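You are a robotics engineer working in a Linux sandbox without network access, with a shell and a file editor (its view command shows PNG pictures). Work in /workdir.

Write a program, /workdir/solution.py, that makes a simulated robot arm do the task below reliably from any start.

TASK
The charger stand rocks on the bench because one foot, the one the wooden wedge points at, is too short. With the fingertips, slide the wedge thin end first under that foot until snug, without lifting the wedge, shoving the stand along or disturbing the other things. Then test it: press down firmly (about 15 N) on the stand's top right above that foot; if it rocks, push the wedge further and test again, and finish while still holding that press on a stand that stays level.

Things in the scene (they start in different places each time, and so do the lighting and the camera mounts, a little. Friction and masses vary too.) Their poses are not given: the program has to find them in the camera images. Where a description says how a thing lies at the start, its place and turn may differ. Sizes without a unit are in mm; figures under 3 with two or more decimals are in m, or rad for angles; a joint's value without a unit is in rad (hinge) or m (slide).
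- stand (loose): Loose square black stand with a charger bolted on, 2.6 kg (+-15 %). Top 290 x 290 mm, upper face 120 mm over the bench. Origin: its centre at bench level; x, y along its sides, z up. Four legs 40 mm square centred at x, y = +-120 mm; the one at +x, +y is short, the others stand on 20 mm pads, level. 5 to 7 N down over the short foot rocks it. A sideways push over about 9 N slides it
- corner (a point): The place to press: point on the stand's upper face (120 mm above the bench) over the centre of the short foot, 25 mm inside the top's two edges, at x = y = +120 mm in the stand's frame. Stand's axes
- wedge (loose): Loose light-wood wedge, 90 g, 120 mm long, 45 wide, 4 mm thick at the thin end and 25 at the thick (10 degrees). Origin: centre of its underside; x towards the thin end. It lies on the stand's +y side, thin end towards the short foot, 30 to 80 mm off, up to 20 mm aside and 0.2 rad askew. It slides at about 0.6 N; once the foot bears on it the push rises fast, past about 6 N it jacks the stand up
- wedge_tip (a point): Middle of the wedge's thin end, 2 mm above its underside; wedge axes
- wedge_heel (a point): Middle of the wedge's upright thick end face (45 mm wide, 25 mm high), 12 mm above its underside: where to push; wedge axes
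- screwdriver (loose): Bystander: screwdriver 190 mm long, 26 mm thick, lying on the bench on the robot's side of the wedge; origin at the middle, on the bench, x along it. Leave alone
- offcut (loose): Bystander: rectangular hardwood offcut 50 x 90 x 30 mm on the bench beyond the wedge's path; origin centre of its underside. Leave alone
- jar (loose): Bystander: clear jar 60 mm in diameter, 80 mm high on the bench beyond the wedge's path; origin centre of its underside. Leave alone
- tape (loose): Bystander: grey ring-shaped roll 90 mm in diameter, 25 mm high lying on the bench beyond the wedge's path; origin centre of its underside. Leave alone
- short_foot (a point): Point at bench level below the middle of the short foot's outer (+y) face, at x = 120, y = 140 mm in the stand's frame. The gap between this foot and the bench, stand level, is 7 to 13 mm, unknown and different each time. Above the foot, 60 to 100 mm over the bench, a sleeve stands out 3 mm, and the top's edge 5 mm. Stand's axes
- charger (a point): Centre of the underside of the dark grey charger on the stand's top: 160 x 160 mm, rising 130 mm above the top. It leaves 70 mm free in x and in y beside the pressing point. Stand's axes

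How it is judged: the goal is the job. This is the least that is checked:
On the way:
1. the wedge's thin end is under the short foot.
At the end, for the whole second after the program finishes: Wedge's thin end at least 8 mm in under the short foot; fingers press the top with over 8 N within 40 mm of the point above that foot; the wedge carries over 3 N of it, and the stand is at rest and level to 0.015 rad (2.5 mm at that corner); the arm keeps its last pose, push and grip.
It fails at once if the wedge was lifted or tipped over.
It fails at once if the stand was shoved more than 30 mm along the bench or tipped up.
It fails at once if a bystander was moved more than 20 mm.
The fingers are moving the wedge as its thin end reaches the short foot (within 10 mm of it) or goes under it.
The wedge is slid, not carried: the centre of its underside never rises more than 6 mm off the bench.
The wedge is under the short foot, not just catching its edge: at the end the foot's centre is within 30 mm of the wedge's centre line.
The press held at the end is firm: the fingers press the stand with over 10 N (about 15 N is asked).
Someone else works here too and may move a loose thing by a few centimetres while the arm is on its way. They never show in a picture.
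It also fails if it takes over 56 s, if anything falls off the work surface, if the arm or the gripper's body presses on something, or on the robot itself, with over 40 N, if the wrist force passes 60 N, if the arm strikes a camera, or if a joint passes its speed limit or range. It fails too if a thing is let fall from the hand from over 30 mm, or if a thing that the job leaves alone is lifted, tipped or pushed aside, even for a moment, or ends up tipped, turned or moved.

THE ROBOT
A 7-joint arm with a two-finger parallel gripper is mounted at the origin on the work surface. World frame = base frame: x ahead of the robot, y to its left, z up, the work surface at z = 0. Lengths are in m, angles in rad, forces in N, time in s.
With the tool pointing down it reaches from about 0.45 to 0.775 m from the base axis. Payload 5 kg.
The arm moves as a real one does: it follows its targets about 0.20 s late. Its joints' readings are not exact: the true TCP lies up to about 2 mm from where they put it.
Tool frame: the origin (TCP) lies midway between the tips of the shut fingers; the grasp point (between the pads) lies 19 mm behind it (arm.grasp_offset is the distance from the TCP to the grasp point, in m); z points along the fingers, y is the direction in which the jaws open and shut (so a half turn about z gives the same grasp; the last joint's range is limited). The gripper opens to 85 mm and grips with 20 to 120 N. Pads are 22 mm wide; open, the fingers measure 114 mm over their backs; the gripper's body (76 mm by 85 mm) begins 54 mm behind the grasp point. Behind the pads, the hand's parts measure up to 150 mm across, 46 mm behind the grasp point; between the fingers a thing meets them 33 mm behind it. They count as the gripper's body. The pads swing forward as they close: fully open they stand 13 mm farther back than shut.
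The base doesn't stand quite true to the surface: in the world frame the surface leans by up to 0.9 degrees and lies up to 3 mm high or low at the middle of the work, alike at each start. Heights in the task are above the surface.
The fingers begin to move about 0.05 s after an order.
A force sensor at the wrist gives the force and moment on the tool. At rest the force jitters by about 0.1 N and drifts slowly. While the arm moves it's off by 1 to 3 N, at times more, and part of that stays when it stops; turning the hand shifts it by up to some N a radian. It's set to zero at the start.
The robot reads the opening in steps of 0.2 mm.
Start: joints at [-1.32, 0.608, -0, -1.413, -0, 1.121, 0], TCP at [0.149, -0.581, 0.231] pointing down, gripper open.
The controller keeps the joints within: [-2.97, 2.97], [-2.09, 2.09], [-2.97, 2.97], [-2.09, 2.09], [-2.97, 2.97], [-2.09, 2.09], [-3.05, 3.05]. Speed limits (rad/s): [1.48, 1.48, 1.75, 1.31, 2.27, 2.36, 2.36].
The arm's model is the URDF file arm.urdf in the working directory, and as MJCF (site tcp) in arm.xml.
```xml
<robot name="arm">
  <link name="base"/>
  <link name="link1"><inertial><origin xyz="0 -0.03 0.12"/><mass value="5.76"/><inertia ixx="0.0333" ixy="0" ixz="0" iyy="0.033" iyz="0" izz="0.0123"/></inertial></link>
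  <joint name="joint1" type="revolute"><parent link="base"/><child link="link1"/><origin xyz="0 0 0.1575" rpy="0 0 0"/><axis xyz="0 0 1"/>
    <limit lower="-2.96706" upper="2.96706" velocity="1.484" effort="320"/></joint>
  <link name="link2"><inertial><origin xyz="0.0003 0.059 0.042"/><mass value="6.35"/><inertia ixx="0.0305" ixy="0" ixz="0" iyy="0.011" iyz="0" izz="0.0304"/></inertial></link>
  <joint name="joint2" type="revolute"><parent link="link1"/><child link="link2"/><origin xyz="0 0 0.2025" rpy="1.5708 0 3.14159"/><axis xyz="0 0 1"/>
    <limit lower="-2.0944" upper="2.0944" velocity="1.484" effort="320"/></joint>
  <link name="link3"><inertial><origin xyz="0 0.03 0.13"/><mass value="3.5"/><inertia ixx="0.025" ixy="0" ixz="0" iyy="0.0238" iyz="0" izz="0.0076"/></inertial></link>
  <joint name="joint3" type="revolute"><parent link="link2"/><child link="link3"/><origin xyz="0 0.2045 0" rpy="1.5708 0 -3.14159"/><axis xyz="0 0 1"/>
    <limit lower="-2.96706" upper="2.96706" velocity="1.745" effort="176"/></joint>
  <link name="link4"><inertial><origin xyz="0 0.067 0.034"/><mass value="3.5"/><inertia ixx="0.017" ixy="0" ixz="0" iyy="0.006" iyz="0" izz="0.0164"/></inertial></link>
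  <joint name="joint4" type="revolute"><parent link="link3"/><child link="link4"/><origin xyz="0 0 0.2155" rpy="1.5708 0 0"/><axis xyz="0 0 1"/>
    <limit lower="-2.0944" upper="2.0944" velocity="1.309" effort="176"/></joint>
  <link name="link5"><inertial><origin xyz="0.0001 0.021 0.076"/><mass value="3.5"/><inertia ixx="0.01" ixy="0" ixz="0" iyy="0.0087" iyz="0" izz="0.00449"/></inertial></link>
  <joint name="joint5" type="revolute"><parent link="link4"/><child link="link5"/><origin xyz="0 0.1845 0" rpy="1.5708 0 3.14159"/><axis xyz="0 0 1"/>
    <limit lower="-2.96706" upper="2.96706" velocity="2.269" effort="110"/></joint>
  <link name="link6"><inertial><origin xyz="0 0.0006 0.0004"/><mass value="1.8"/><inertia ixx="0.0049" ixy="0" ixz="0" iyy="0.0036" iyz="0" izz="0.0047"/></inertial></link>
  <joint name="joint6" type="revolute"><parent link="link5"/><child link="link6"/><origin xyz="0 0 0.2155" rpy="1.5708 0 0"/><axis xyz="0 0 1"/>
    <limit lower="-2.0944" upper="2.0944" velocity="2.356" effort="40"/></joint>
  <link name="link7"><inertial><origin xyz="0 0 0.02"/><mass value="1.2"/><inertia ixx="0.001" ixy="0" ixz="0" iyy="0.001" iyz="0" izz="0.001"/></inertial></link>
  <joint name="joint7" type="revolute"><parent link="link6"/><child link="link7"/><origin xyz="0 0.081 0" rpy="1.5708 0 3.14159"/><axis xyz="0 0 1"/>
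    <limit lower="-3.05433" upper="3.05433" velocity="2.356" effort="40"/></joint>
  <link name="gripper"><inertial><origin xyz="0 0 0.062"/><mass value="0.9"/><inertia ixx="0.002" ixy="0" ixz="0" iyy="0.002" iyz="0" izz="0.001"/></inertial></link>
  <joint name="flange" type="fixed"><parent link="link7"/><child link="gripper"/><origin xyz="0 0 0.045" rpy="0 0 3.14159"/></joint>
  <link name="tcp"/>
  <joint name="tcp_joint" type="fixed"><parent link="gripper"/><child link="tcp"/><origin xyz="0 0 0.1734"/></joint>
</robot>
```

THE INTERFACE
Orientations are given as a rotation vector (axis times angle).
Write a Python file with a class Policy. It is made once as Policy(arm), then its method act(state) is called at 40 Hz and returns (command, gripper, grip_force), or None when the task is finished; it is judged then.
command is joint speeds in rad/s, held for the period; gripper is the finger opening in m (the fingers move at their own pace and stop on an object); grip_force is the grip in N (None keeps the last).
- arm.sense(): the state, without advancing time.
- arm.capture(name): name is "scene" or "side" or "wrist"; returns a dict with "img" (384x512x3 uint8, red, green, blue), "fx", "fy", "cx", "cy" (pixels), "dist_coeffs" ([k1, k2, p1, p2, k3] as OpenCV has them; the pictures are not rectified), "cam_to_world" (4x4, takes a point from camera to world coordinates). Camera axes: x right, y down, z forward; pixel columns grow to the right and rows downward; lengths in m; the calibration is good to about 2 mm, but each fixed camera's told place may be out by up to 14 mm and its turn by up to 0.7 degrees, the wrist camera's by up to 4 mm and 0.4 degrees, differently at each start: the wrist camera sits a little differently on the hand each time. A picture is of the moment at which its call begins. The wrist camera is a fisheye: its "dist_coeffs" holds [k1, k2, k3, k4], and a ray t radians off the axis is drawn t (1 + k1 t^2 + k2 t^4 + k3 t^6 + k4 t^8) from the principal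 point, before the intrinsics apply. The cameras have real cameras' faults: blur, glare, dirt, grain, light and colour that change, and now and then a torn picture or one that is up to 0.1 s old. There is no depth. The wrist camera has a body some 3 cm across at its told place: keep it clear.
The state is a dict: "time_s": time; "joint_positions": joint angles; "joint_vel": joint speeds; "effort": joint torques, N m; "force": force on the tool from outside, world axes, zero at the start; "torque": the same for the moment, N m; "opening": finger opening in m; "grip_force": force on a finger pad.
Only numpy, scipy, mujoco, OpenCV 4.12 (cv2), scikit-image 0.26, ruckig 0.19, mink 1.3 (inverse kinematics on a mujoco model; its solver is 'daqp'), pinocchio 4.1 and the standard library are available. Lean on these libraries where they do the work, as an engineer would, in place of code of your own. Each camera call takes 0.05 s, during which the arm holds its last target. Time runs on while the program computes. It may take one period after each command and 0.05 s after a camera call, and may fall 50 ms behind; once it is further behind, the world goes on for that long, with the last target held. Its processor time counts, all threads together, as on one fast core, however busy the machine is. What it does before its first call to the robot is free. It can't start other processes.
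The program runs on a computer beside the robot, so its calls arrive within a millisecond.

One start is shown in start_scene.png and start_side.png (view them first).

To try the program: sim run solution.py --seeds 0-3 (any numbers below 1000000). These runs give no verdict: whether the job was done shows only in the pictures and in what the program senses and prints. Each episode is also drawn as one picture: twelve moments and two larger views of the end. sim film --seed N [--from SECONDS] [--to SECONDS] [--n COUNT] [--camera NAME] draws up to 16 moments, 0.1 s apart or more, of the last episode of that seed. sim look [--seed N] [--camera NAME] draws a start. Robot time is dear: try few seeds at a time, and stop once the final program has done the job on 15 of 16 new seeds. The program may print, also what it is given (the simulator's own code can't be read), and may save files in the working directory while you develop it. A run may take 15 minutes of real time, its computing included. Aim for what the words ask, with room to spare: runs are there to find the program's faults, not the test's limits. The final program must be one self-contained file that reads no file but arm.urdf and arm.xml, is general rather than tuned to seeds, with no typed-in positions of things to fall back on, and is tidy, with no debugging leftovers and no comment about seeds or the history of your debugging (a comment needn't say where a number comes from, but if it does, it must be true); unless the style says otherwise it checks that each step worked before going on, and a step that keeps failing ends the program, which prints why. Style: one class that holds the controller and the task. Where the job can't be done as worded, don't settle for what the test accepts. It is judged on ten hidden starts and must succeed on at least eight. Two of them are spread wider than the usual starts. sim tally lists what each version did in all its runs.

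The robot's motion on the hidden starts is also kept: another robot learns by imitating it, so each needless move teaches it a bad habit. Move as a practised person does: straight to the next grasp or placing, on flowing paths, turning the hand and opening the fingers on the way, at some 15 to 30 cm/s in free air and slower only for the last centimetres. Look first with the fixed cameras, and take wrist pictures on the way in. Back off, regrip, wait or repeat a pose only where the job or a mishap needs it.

View /workdir/start_scene.png

View /workdir/start_side.png

```bash
cd /workdir; ls -la; cat arm.xml; sim --help; nproc; python -V
```

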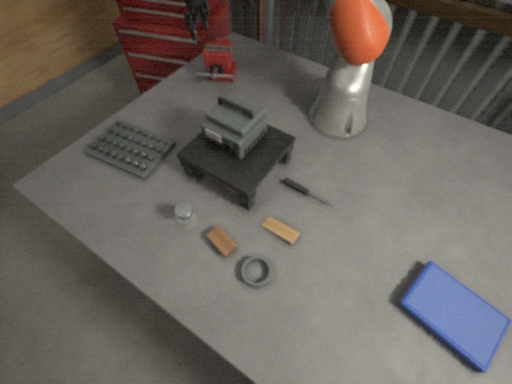

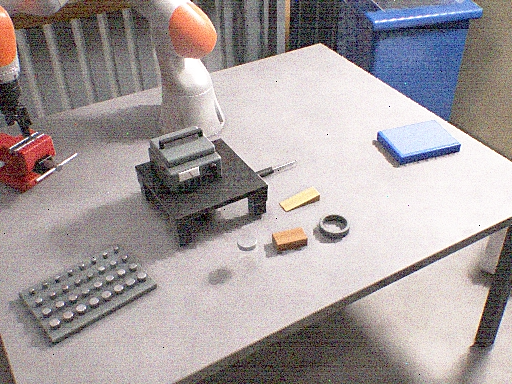

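```text
total 768
drwxr-xr-x  3 agent agent   4096 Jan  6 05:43 .
drwxr-xr-x 23 root  root    4096 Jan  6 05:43 ..
-rw-r--r--  1 agent agent   3293 Jan  1  1970 arm.urdf
-rw-r--r--  1 agent agent   2247 Jan  1  1970 arm.xml
drwxr-xr-x  2 agent agent   4096 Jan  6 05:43 pics
-rw-r--r--  1 agent agent 286676 Jan  1  1970 start_scene.png
-rw-r--r--  1 agent agent 475848 Jan  1  1970 start_side.png
<mujoco model="arm">
  <compiler angle="radian" eulerseq="XYZ"/>
  <worldbody>
    <body name="link1" pos="0 0 0.1575" euler="0 0 0">
      <joint name="joint1" axis="0 0 1" range="-2.96706 2.96706" armature="6.59"/>
      <inertial pos="0 -0.03 0.12" mass="5.76" fullinertia="0.0333 0.033 0.0123 0 0 0"/>
      <body name="link2" pos="0 0 0.2025" euler="1.5708 0 3.14159">
        <joint name="joint2" axis="0 0 1" range="-2.0944 2.0944" armature="6.58"/>
        <inertial pos="0.0003 0.059 0.042" mass="6.35" fullinertia="0.0305 0.011 0.0304 0 0 0"/>
        <body name="link3" pos="0 0.2045 0" euler="1.5708 0 -3.14159">
          <joint name="joint3" axis="0 0 1" range="-2.96706 2.96706" armature="3.12"/>
          <inertial pos="0 0.03 0.13" mass="3.5" fullinertia="0.025 0.0238 0.0076 0 0 0"/>
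          <body name="link4" pos="0 0 0.2155" euler="1.5708 0 0">
            <joint name="joint4" axis="0 0 1" range="-2.0944 2.0944" armature="3.12"/>
            <inertial pos="0 0.067 0.034" mass="3.5" fullinertia="0.017 0.006 0.0164 0 0 0"/>
            <body name="link5" pos="0 0.1845 0" euler="1.5708 0 3.14159">
              <joint name="joint5" axis="0 0 1" range="-2.96706 2.96706" armature="1.76"/>
              <inertial pos="0.0001 0.021 0.076" mass="3.5" fullinertia="0.01 0.0087 0.00449 0 0 0"/>
              <body name="link6" pos="0 0 0.2155" euler="1.5708 0 0">
                <joint name="joint6" axis="0 0 1" range="-2.0944 2.0944" armature="0.512"/>
                <inertial pos="0 0.0006 0.0004" mass="1.8" fullinertia="0.0049 0.0036 0.0047 0 0 0"/>
                <body name="link7" pos="0 0.081 0" euler="1.5708 0 3.14159">
                  <joint name="joint7" axis="0 0 1" range="-3.05433 3.05433" armature="0.504"/>
                  <inertial pos="0 0 0.02" mass="1.2" fullinertia="0.001 0.001 0.001 0 0 0"/>
                  <body name="gripper" pos="0 0 0.045" euler="0 0 3.14159">
                    <inertial pos="0 0 0.062" mass="0.9" diaginertia="0.002 0.002 0.001"/>
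                    <site name="tcp" pos="0 0 0.1734"/>
                  </body>
                </body>
              </body>
            </body>
          </body>
        </body>
      </body>
    </body>
  </worldbody>
</mujoco>usage: sim [-h] {run,look,film,tally} ...

positional arguments:
  {run,look,film,tally}

options:
  -h, --help            show this help message and exit
4
Python 3.13.15
```

```bash
cd /workdir; for c in run look film tally; do sim $c --help; done; ls pics; sim tally; python -c "import matplotlib; print(matplotlib.__version__)"; pip list 2>/dev/null
```

```bash
cd /workdir; sim look --seed 1 --camera wrist; sim look --seed 1; sim look --seed 2;  ls -la . pics
```

```text
usage: sim run [-h] [--seeds SEEDS] [--film] program

positional arguments:
  program

options:
  -h, --help     show this help message and exit
  --seeds SEEDS
  --film
usage: sim look [-h] [--seed SEED] [--camera CAMERA]

options:
  -h, --help       show this help message and exit
  --seed SEED
  --camera CAMERA
usage: sim film [-h] [--seed SEED] [--from START] [--to STOP] [--n N]
                [--camera CAMERA]

options:
  -h, --help       show this help message and exit
  --seed SEED
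  --from START
  --to STOP
  --n N
  --camera CAMERA
usage: sim tally [-h] [program]

positional arguments:
  program

options:
  -h, --help  show this help message and exit
no runs yet
Traceback (most recent call last):
  File "<string>", line 1, in <module>
    import matplotlib; print(matplotlib.__version__)
    ^^^^^^^^^^^^^^^^^
ModuleNotFoundError: No module named 'matplotlib'
```

```text
picture: /workdir/pics/look_1.png
picture: /workdir/pics/look_2.png
picture: /workdir/pics/look_3.png
.:
total 768
drwxr-xr-x  3 agent agent   4096 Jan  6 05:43 .
drwxr-xr-x 23 root  root    4096 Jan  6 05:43 ..
-rw-r--r--  1 agent agent   3293 Jan  1  1970 arm.urdf
-rw-r--r--  1 agent agent   2247 Jan  1  1970 arm.xml
drwxr-xr-x  2 agent agent   4096 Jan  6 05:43 pics
-rw-r--r--  1 agent agent 286676 Jan  1  1970 start_scene.png
-rw-r--r--  1 agent agent 475848 Jan  1  1970 start_side.png

pics:
total 680
drwxr-xr-x 2 agent agent   4096 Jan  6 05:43 .
drwxr-xr-x 3 agent agent   4096 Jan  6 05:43 ..
-rw-r--r-- 1 agent agent 322724 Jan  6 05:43 look_1.png
-rw-r--r-- 1 agent agent 176618 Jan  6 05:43 look_2.png
-rw-r--r-- 1 agent agent 180505 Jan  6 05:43 look_3.png
```

View /workdir/pics/look_1.png

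View /workdir/pics/look_2.png

View /workdir/pics/look_3.png

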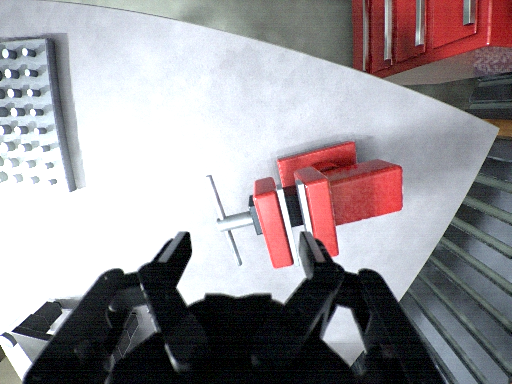

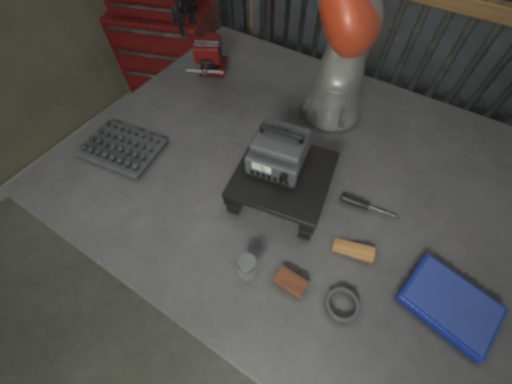

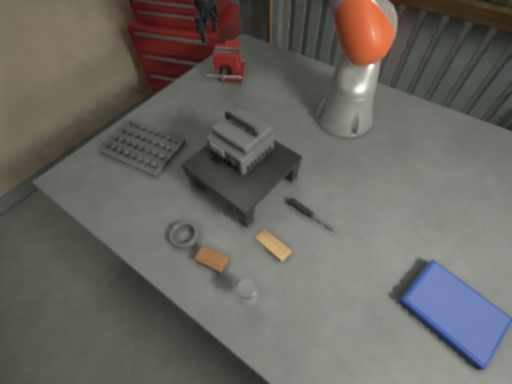

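```bash
mkdir -p /workdir/dev/d0 && cd /workdir && cat > dev/grab.py <<'E'
import numpy as np, pickle, time, os
class Policy:
    def __init__(s, arm):
        s.arm=arm
    def act(s, st):
        out=[]
        for n in ["scene","side","wrist","scene","side","scene","side"]:
            c=s.arm.capture(n); c['name']=n; c['st']=s.arm.sense(); out.append(c)
        k=len(os.listdir('/workdir/dev/d0'))
        f='/workdir/dev/d0/%d_%d.pkl'%(time.time()*1000,os.getpid())
        pickle.dump(out,open(f,'wb'))
        np.set_printoptions(precision=4,suppress=True)
        print(f)
        for c in out[:3]: print({k:v for k,v in c.items() if k not in('img','st')})
        print(st, [a for a in dir(s.arm) if a[0]!='_'])
        return None
E
time sim run dev/grab.py --seeds 0-1; ls dev/d0 pics
```

```text
seed 0: ran (1.65 s)
  peaks (forces smoothed over 0.04 s; joint_speed as a share of its limit): {'wrist_N': 0.03, 'joint_speed': 0.0}
  printed:
    /workdir/dev/d0/1799214259425_1148.pkl
    {'fx': 280.2506666666667, 'fy': 280.2506666666667, 'cx': 260.0973333333333, 'cy': 199.55866666666668, 'dist_coeffs': array([0., 0., 0., 0., 0.]), 'cam_to_world': array([[-0.5803,  0.6886, -0.4349,  0.9611],
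           [ 0.8144,  0.4943, -0.3039,  0.2747],
           [ 0.0057, -0.5306, -0.8476,  0.8452],
           [ 0.    ,  0.    ,  0.    ,  1.    ]]), 'name': 'scene'}
    {'fx': 608.48, 'fy': 608.48, 'cx': 278.21999999999997, 'cy': 183.02, 'dist_coeffs': array([0.0874, 0.    , 0.    , 0.    , 0.    ]), 'cam_to_world': array([[ 0.508 ,  0.5223, -0.6849,  1.7929],
           [ 0.8613, -0.3068,  0.4049, -0.721 ],
           [ 0.0013, -0.7957, -0.6057,  1.1722],
           [ 0.    ,  0.    ,  0.    ,  1.    ]]), 'name': 'side'}
    {'fx': 189.64000000000001, 'fy': 190.08, 'cx': 255.5, 'cy': 191.5, 'dist_coeffs': array([0.3497, 0.0012, 0.    , 0.    ]), 'cam_to_world': array([[-0.9686, -0.2353, -0.081 ,  0.1636],
           [-0.2488,  0.9157,  0.3157, -0.6634],
           [-0.0001,  0.3259, -0.9454,  0.3736],
           [ 0.    ,  0.    ,  0.    ,  1.    ]]), 'name': 'wrist'}
    {'time_s': 0.0, 'joint_positions': array([-1.32  ,  0.6078,  0.    , -1.4132,  0.    ,  1.1206,  0.    ]), 'joint_vel': array([-0.0017, -0.0003, -0.0015,  0.0004,  0.0007,  0.0023,  0.0003]), 'effort': array([  0.2551, -58.6506,  -0.3759,  23.7299,  -0.6202,   0.0327,
             0.0036]), 'force': array([0., 0., 0.]), 'torque': array([-0.0033, -0.0021, -0.0049]), 'grip_force': 0.0, 'opening': 0.085338} ['Unreachable', 'capture', 'grasp_offset', 'sense']
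seed 1: ran (1.65 s)
  peaks (forces smoothed over 0.04 s; joint_speed as a share of its limit): {'wrist_N': 0.03, 'joint_speed': 0.0}
  printed:
    /workdir/dev/d0/1799214258993_1149.pkl
    {'fx': 280.2506666666667, 'fy': 280.2506666666667, 'cx': 260.0973333333333, 'cy': 199.55866666666668, 'dist_coeffs': array([0., 0., 0., 0., 0.]), 'cam_to_world': array([[-0.5329,  0.7172, -0.449 ,  0.9672],
           [ 0.8462,  0.4514, -0.2833,  0.2551],
           [-0.0005, -0.5309, -0.8474,  0.7993],
           [ 0.    ,  0.    ,  0.    ,  1.    ]]), 'name': 'scene'}
    {'fx': 608.48, 'fy': 608.48, 'cx': 278.21999999999997, 'cy': 183.02, 'dist_coeffs': array([0.0874, 0.    , 0.    , 0.    , 0.    ]), 'cam_to_world': array([[ 0.532 ,  0.5076, -0.6777,  1.7927],
           [ 0.846 , -0.3511,  0.4011, -0.7073],
           [-0.0344, -0.7868, -0.6162,  1.1875],
           [ 0.    ,  0.    ,  0.    ,  1.    ]]), 'name': 'side'}
    {'fx': 189.64000000000001, 'fy': 190.08, 'cx': 255.5, 'cy': 191.5, 'dist_coeffs': array([0.3497, 0.0012, 0.    , 0.    ]), 'cam_to_world': array([[-0.9686, -0.2353, -0.081 ,  0.1636],
           [-0.2488,  0.9157,  0.3157, -0.6634],
           [-0.0001,  0.3259, -0.9454,  0.3736],
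           [ 0.    ,  0.    ,  0.    ,  1.    ]]), 'name': 'wrist'}
    {'time_s': 0.0, 'joint_positions': array([-1.32  ,  0.6078,  0.    , -1.4132,  0.    ,  1.1206, -0.    ]), 'joint_vel': array([-0.0015,  0.0003,  0.0017,  0.0018,  0.0009,  0.001 ,  0.0008]), 'effort': array([  0.2556, -58.6467,  -0.374 ,  23.7346,  -0.6167,   0.0343,
             0.0035]), 'force': array([0., 0., 0.]), 'torque': array([ 0.0048, -0.0111,  0.0033]), 'grip_force': 0.0, 'opening': 0.085338} ['Unreachable', 'capture', 'grasp_offset', 'sense']
2 run
dev/d0:
1799214258993_1149.pkl
1799214259425_1148.pkl

pics:
look_1.png
look_2.png
look_3.png

real	0m3.911s
user	0m0.034s
sys	0m0.009s
```

```bash
cd /workdir && sim run dev/grab.py --seeds 2-13 > dev/log0.txt; grep -A3 ^seed dev/log0.txt | grep -E "^seed|pkl" | paste - - | awk '{print $2, $NF}' | tr -d : | while read s f; do mv $f dev/d0/s$s.pkl; done; mv dev/d0/1799214259425_1148.pkl dev/d0/s0.pkl; mv dev/d0/1799214258993_1149.pkl dev/d0/s1.pkl; ls dev/d0
cat > dev/mont.py <<'E'
import pickle,numpy as np,cv2
for name,i in(('scene',0),('side',1)):
    ims=[pickle.load(open(f'dev/d0/s{s}.pkl','rb'))[i]['img'] for s in range(12)]
    cv2.imwrite(f'dev/{name}.png',np.vstack([np.hstack(ims[r*4:r*4+4]) for r in range(3)])[...,::-1])
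E
python dev/mont.py
```

View /workdir/dev/scene.png

View /workdir/dev/side.png

```text
s0.pkl
s1.pkl
s10.pkl
s11.pkl
s12.pkl
s13.pkl
s2.pkl
s3.pkl
s4.pkl
s5.pkl
s6.pkl
s7.pkl
s8.pkl
s9.pkl
```

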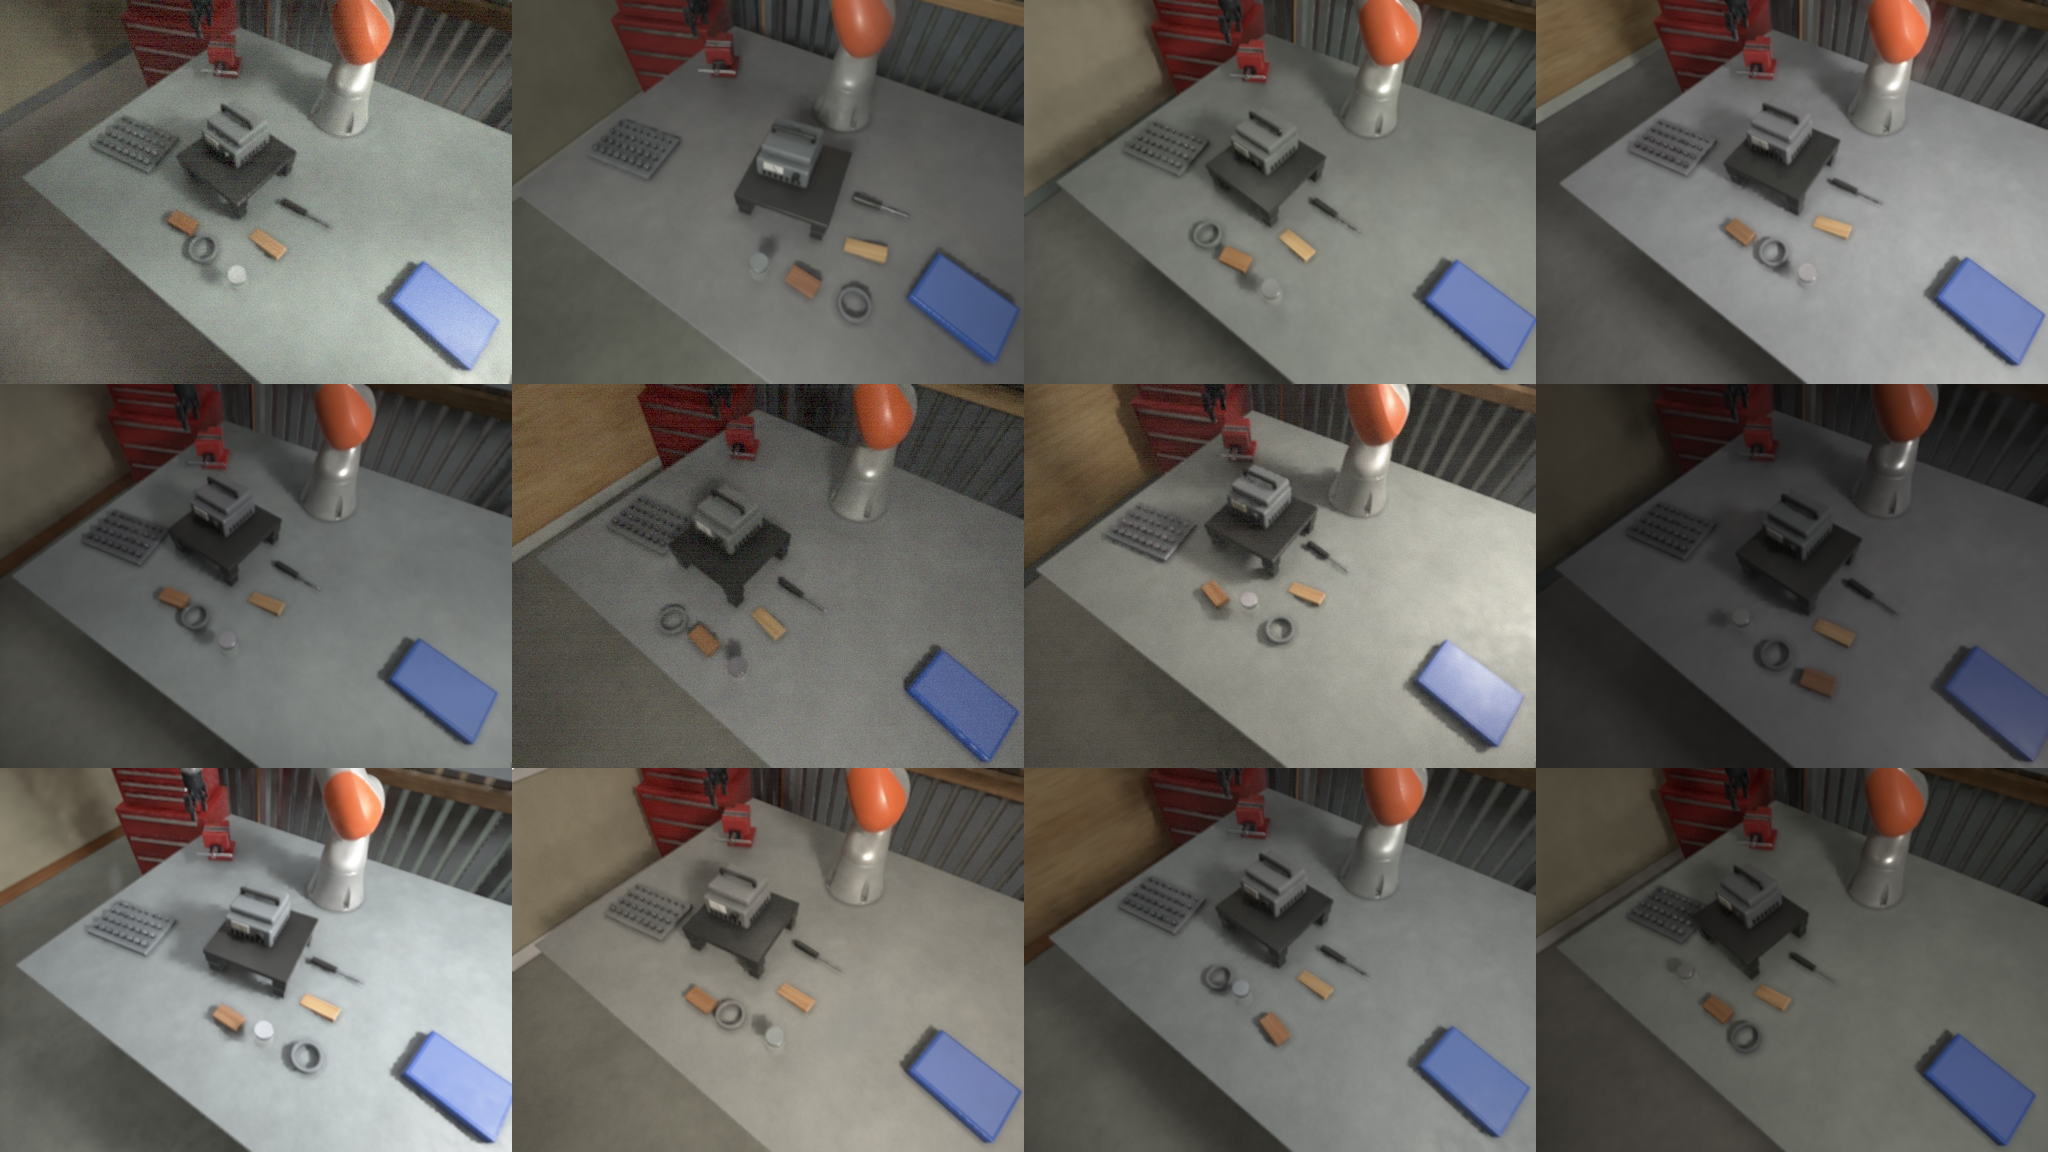

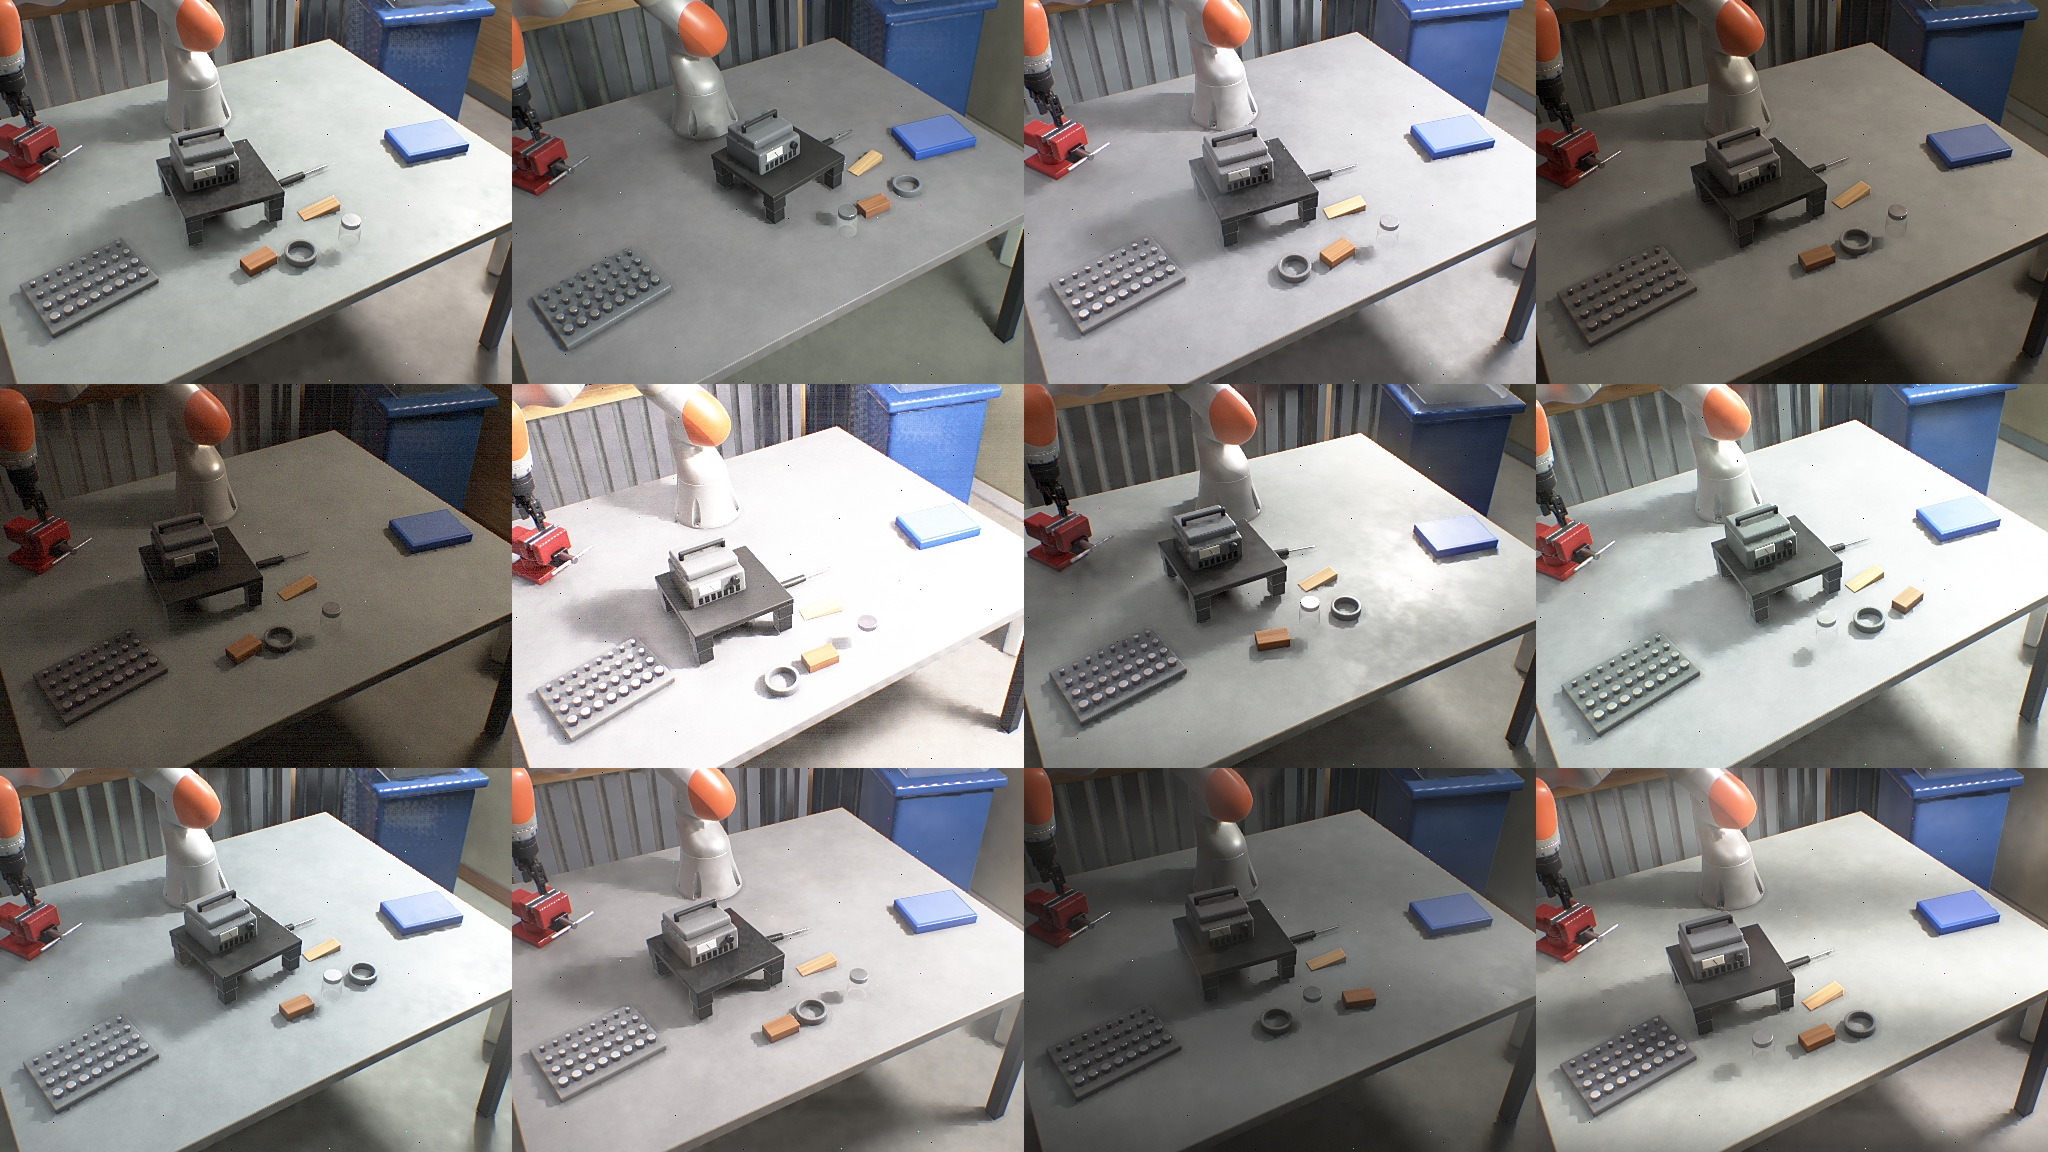

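```bash
cd /workdir && cat > dev/top.py <<'E'
import pickle,numpy as np,cv2
def proj(c,P):
    T=c['cam_to_world'];Q=(P-T[:3,3])@T[:3,:3]
    x=Q[...,:2]/Q[...,2:];r2=(x**2).sum(-1,keepdims=True);x=x*(1+c['dist_coeffs'][0]*r2)
    return x*[c['fx'],c['fy']]+[c['cx'],c['cy']]
X,Y=np.meshgrid(np.arange(0.2,0.95,.002),np.arange(-.45,.45,.002),indexing='ij')
ims=[]
for s in range(12):
    c=pickle.load(open(f'dev/d0/s{s}.pkl','rb'))[0]
    uv=proj(c,np.dstack([X,Y,X*0+.01])).astype('f4')
    im=cv2.remap(c['img'],uv,None,1); im=np.clip(im*(140/np.median(im)),0,255).astype('u1')
    im[::50]=0;im[:,25::50]=0
    ims.append(im)
cv2.imwrite('dev/o.png',np.vstack([np.hstack(ims[r*4:r*4+4]) for r in range(3)])[...,::-1])
E
python dev/top.py
```

View /workdir/dev/o.png

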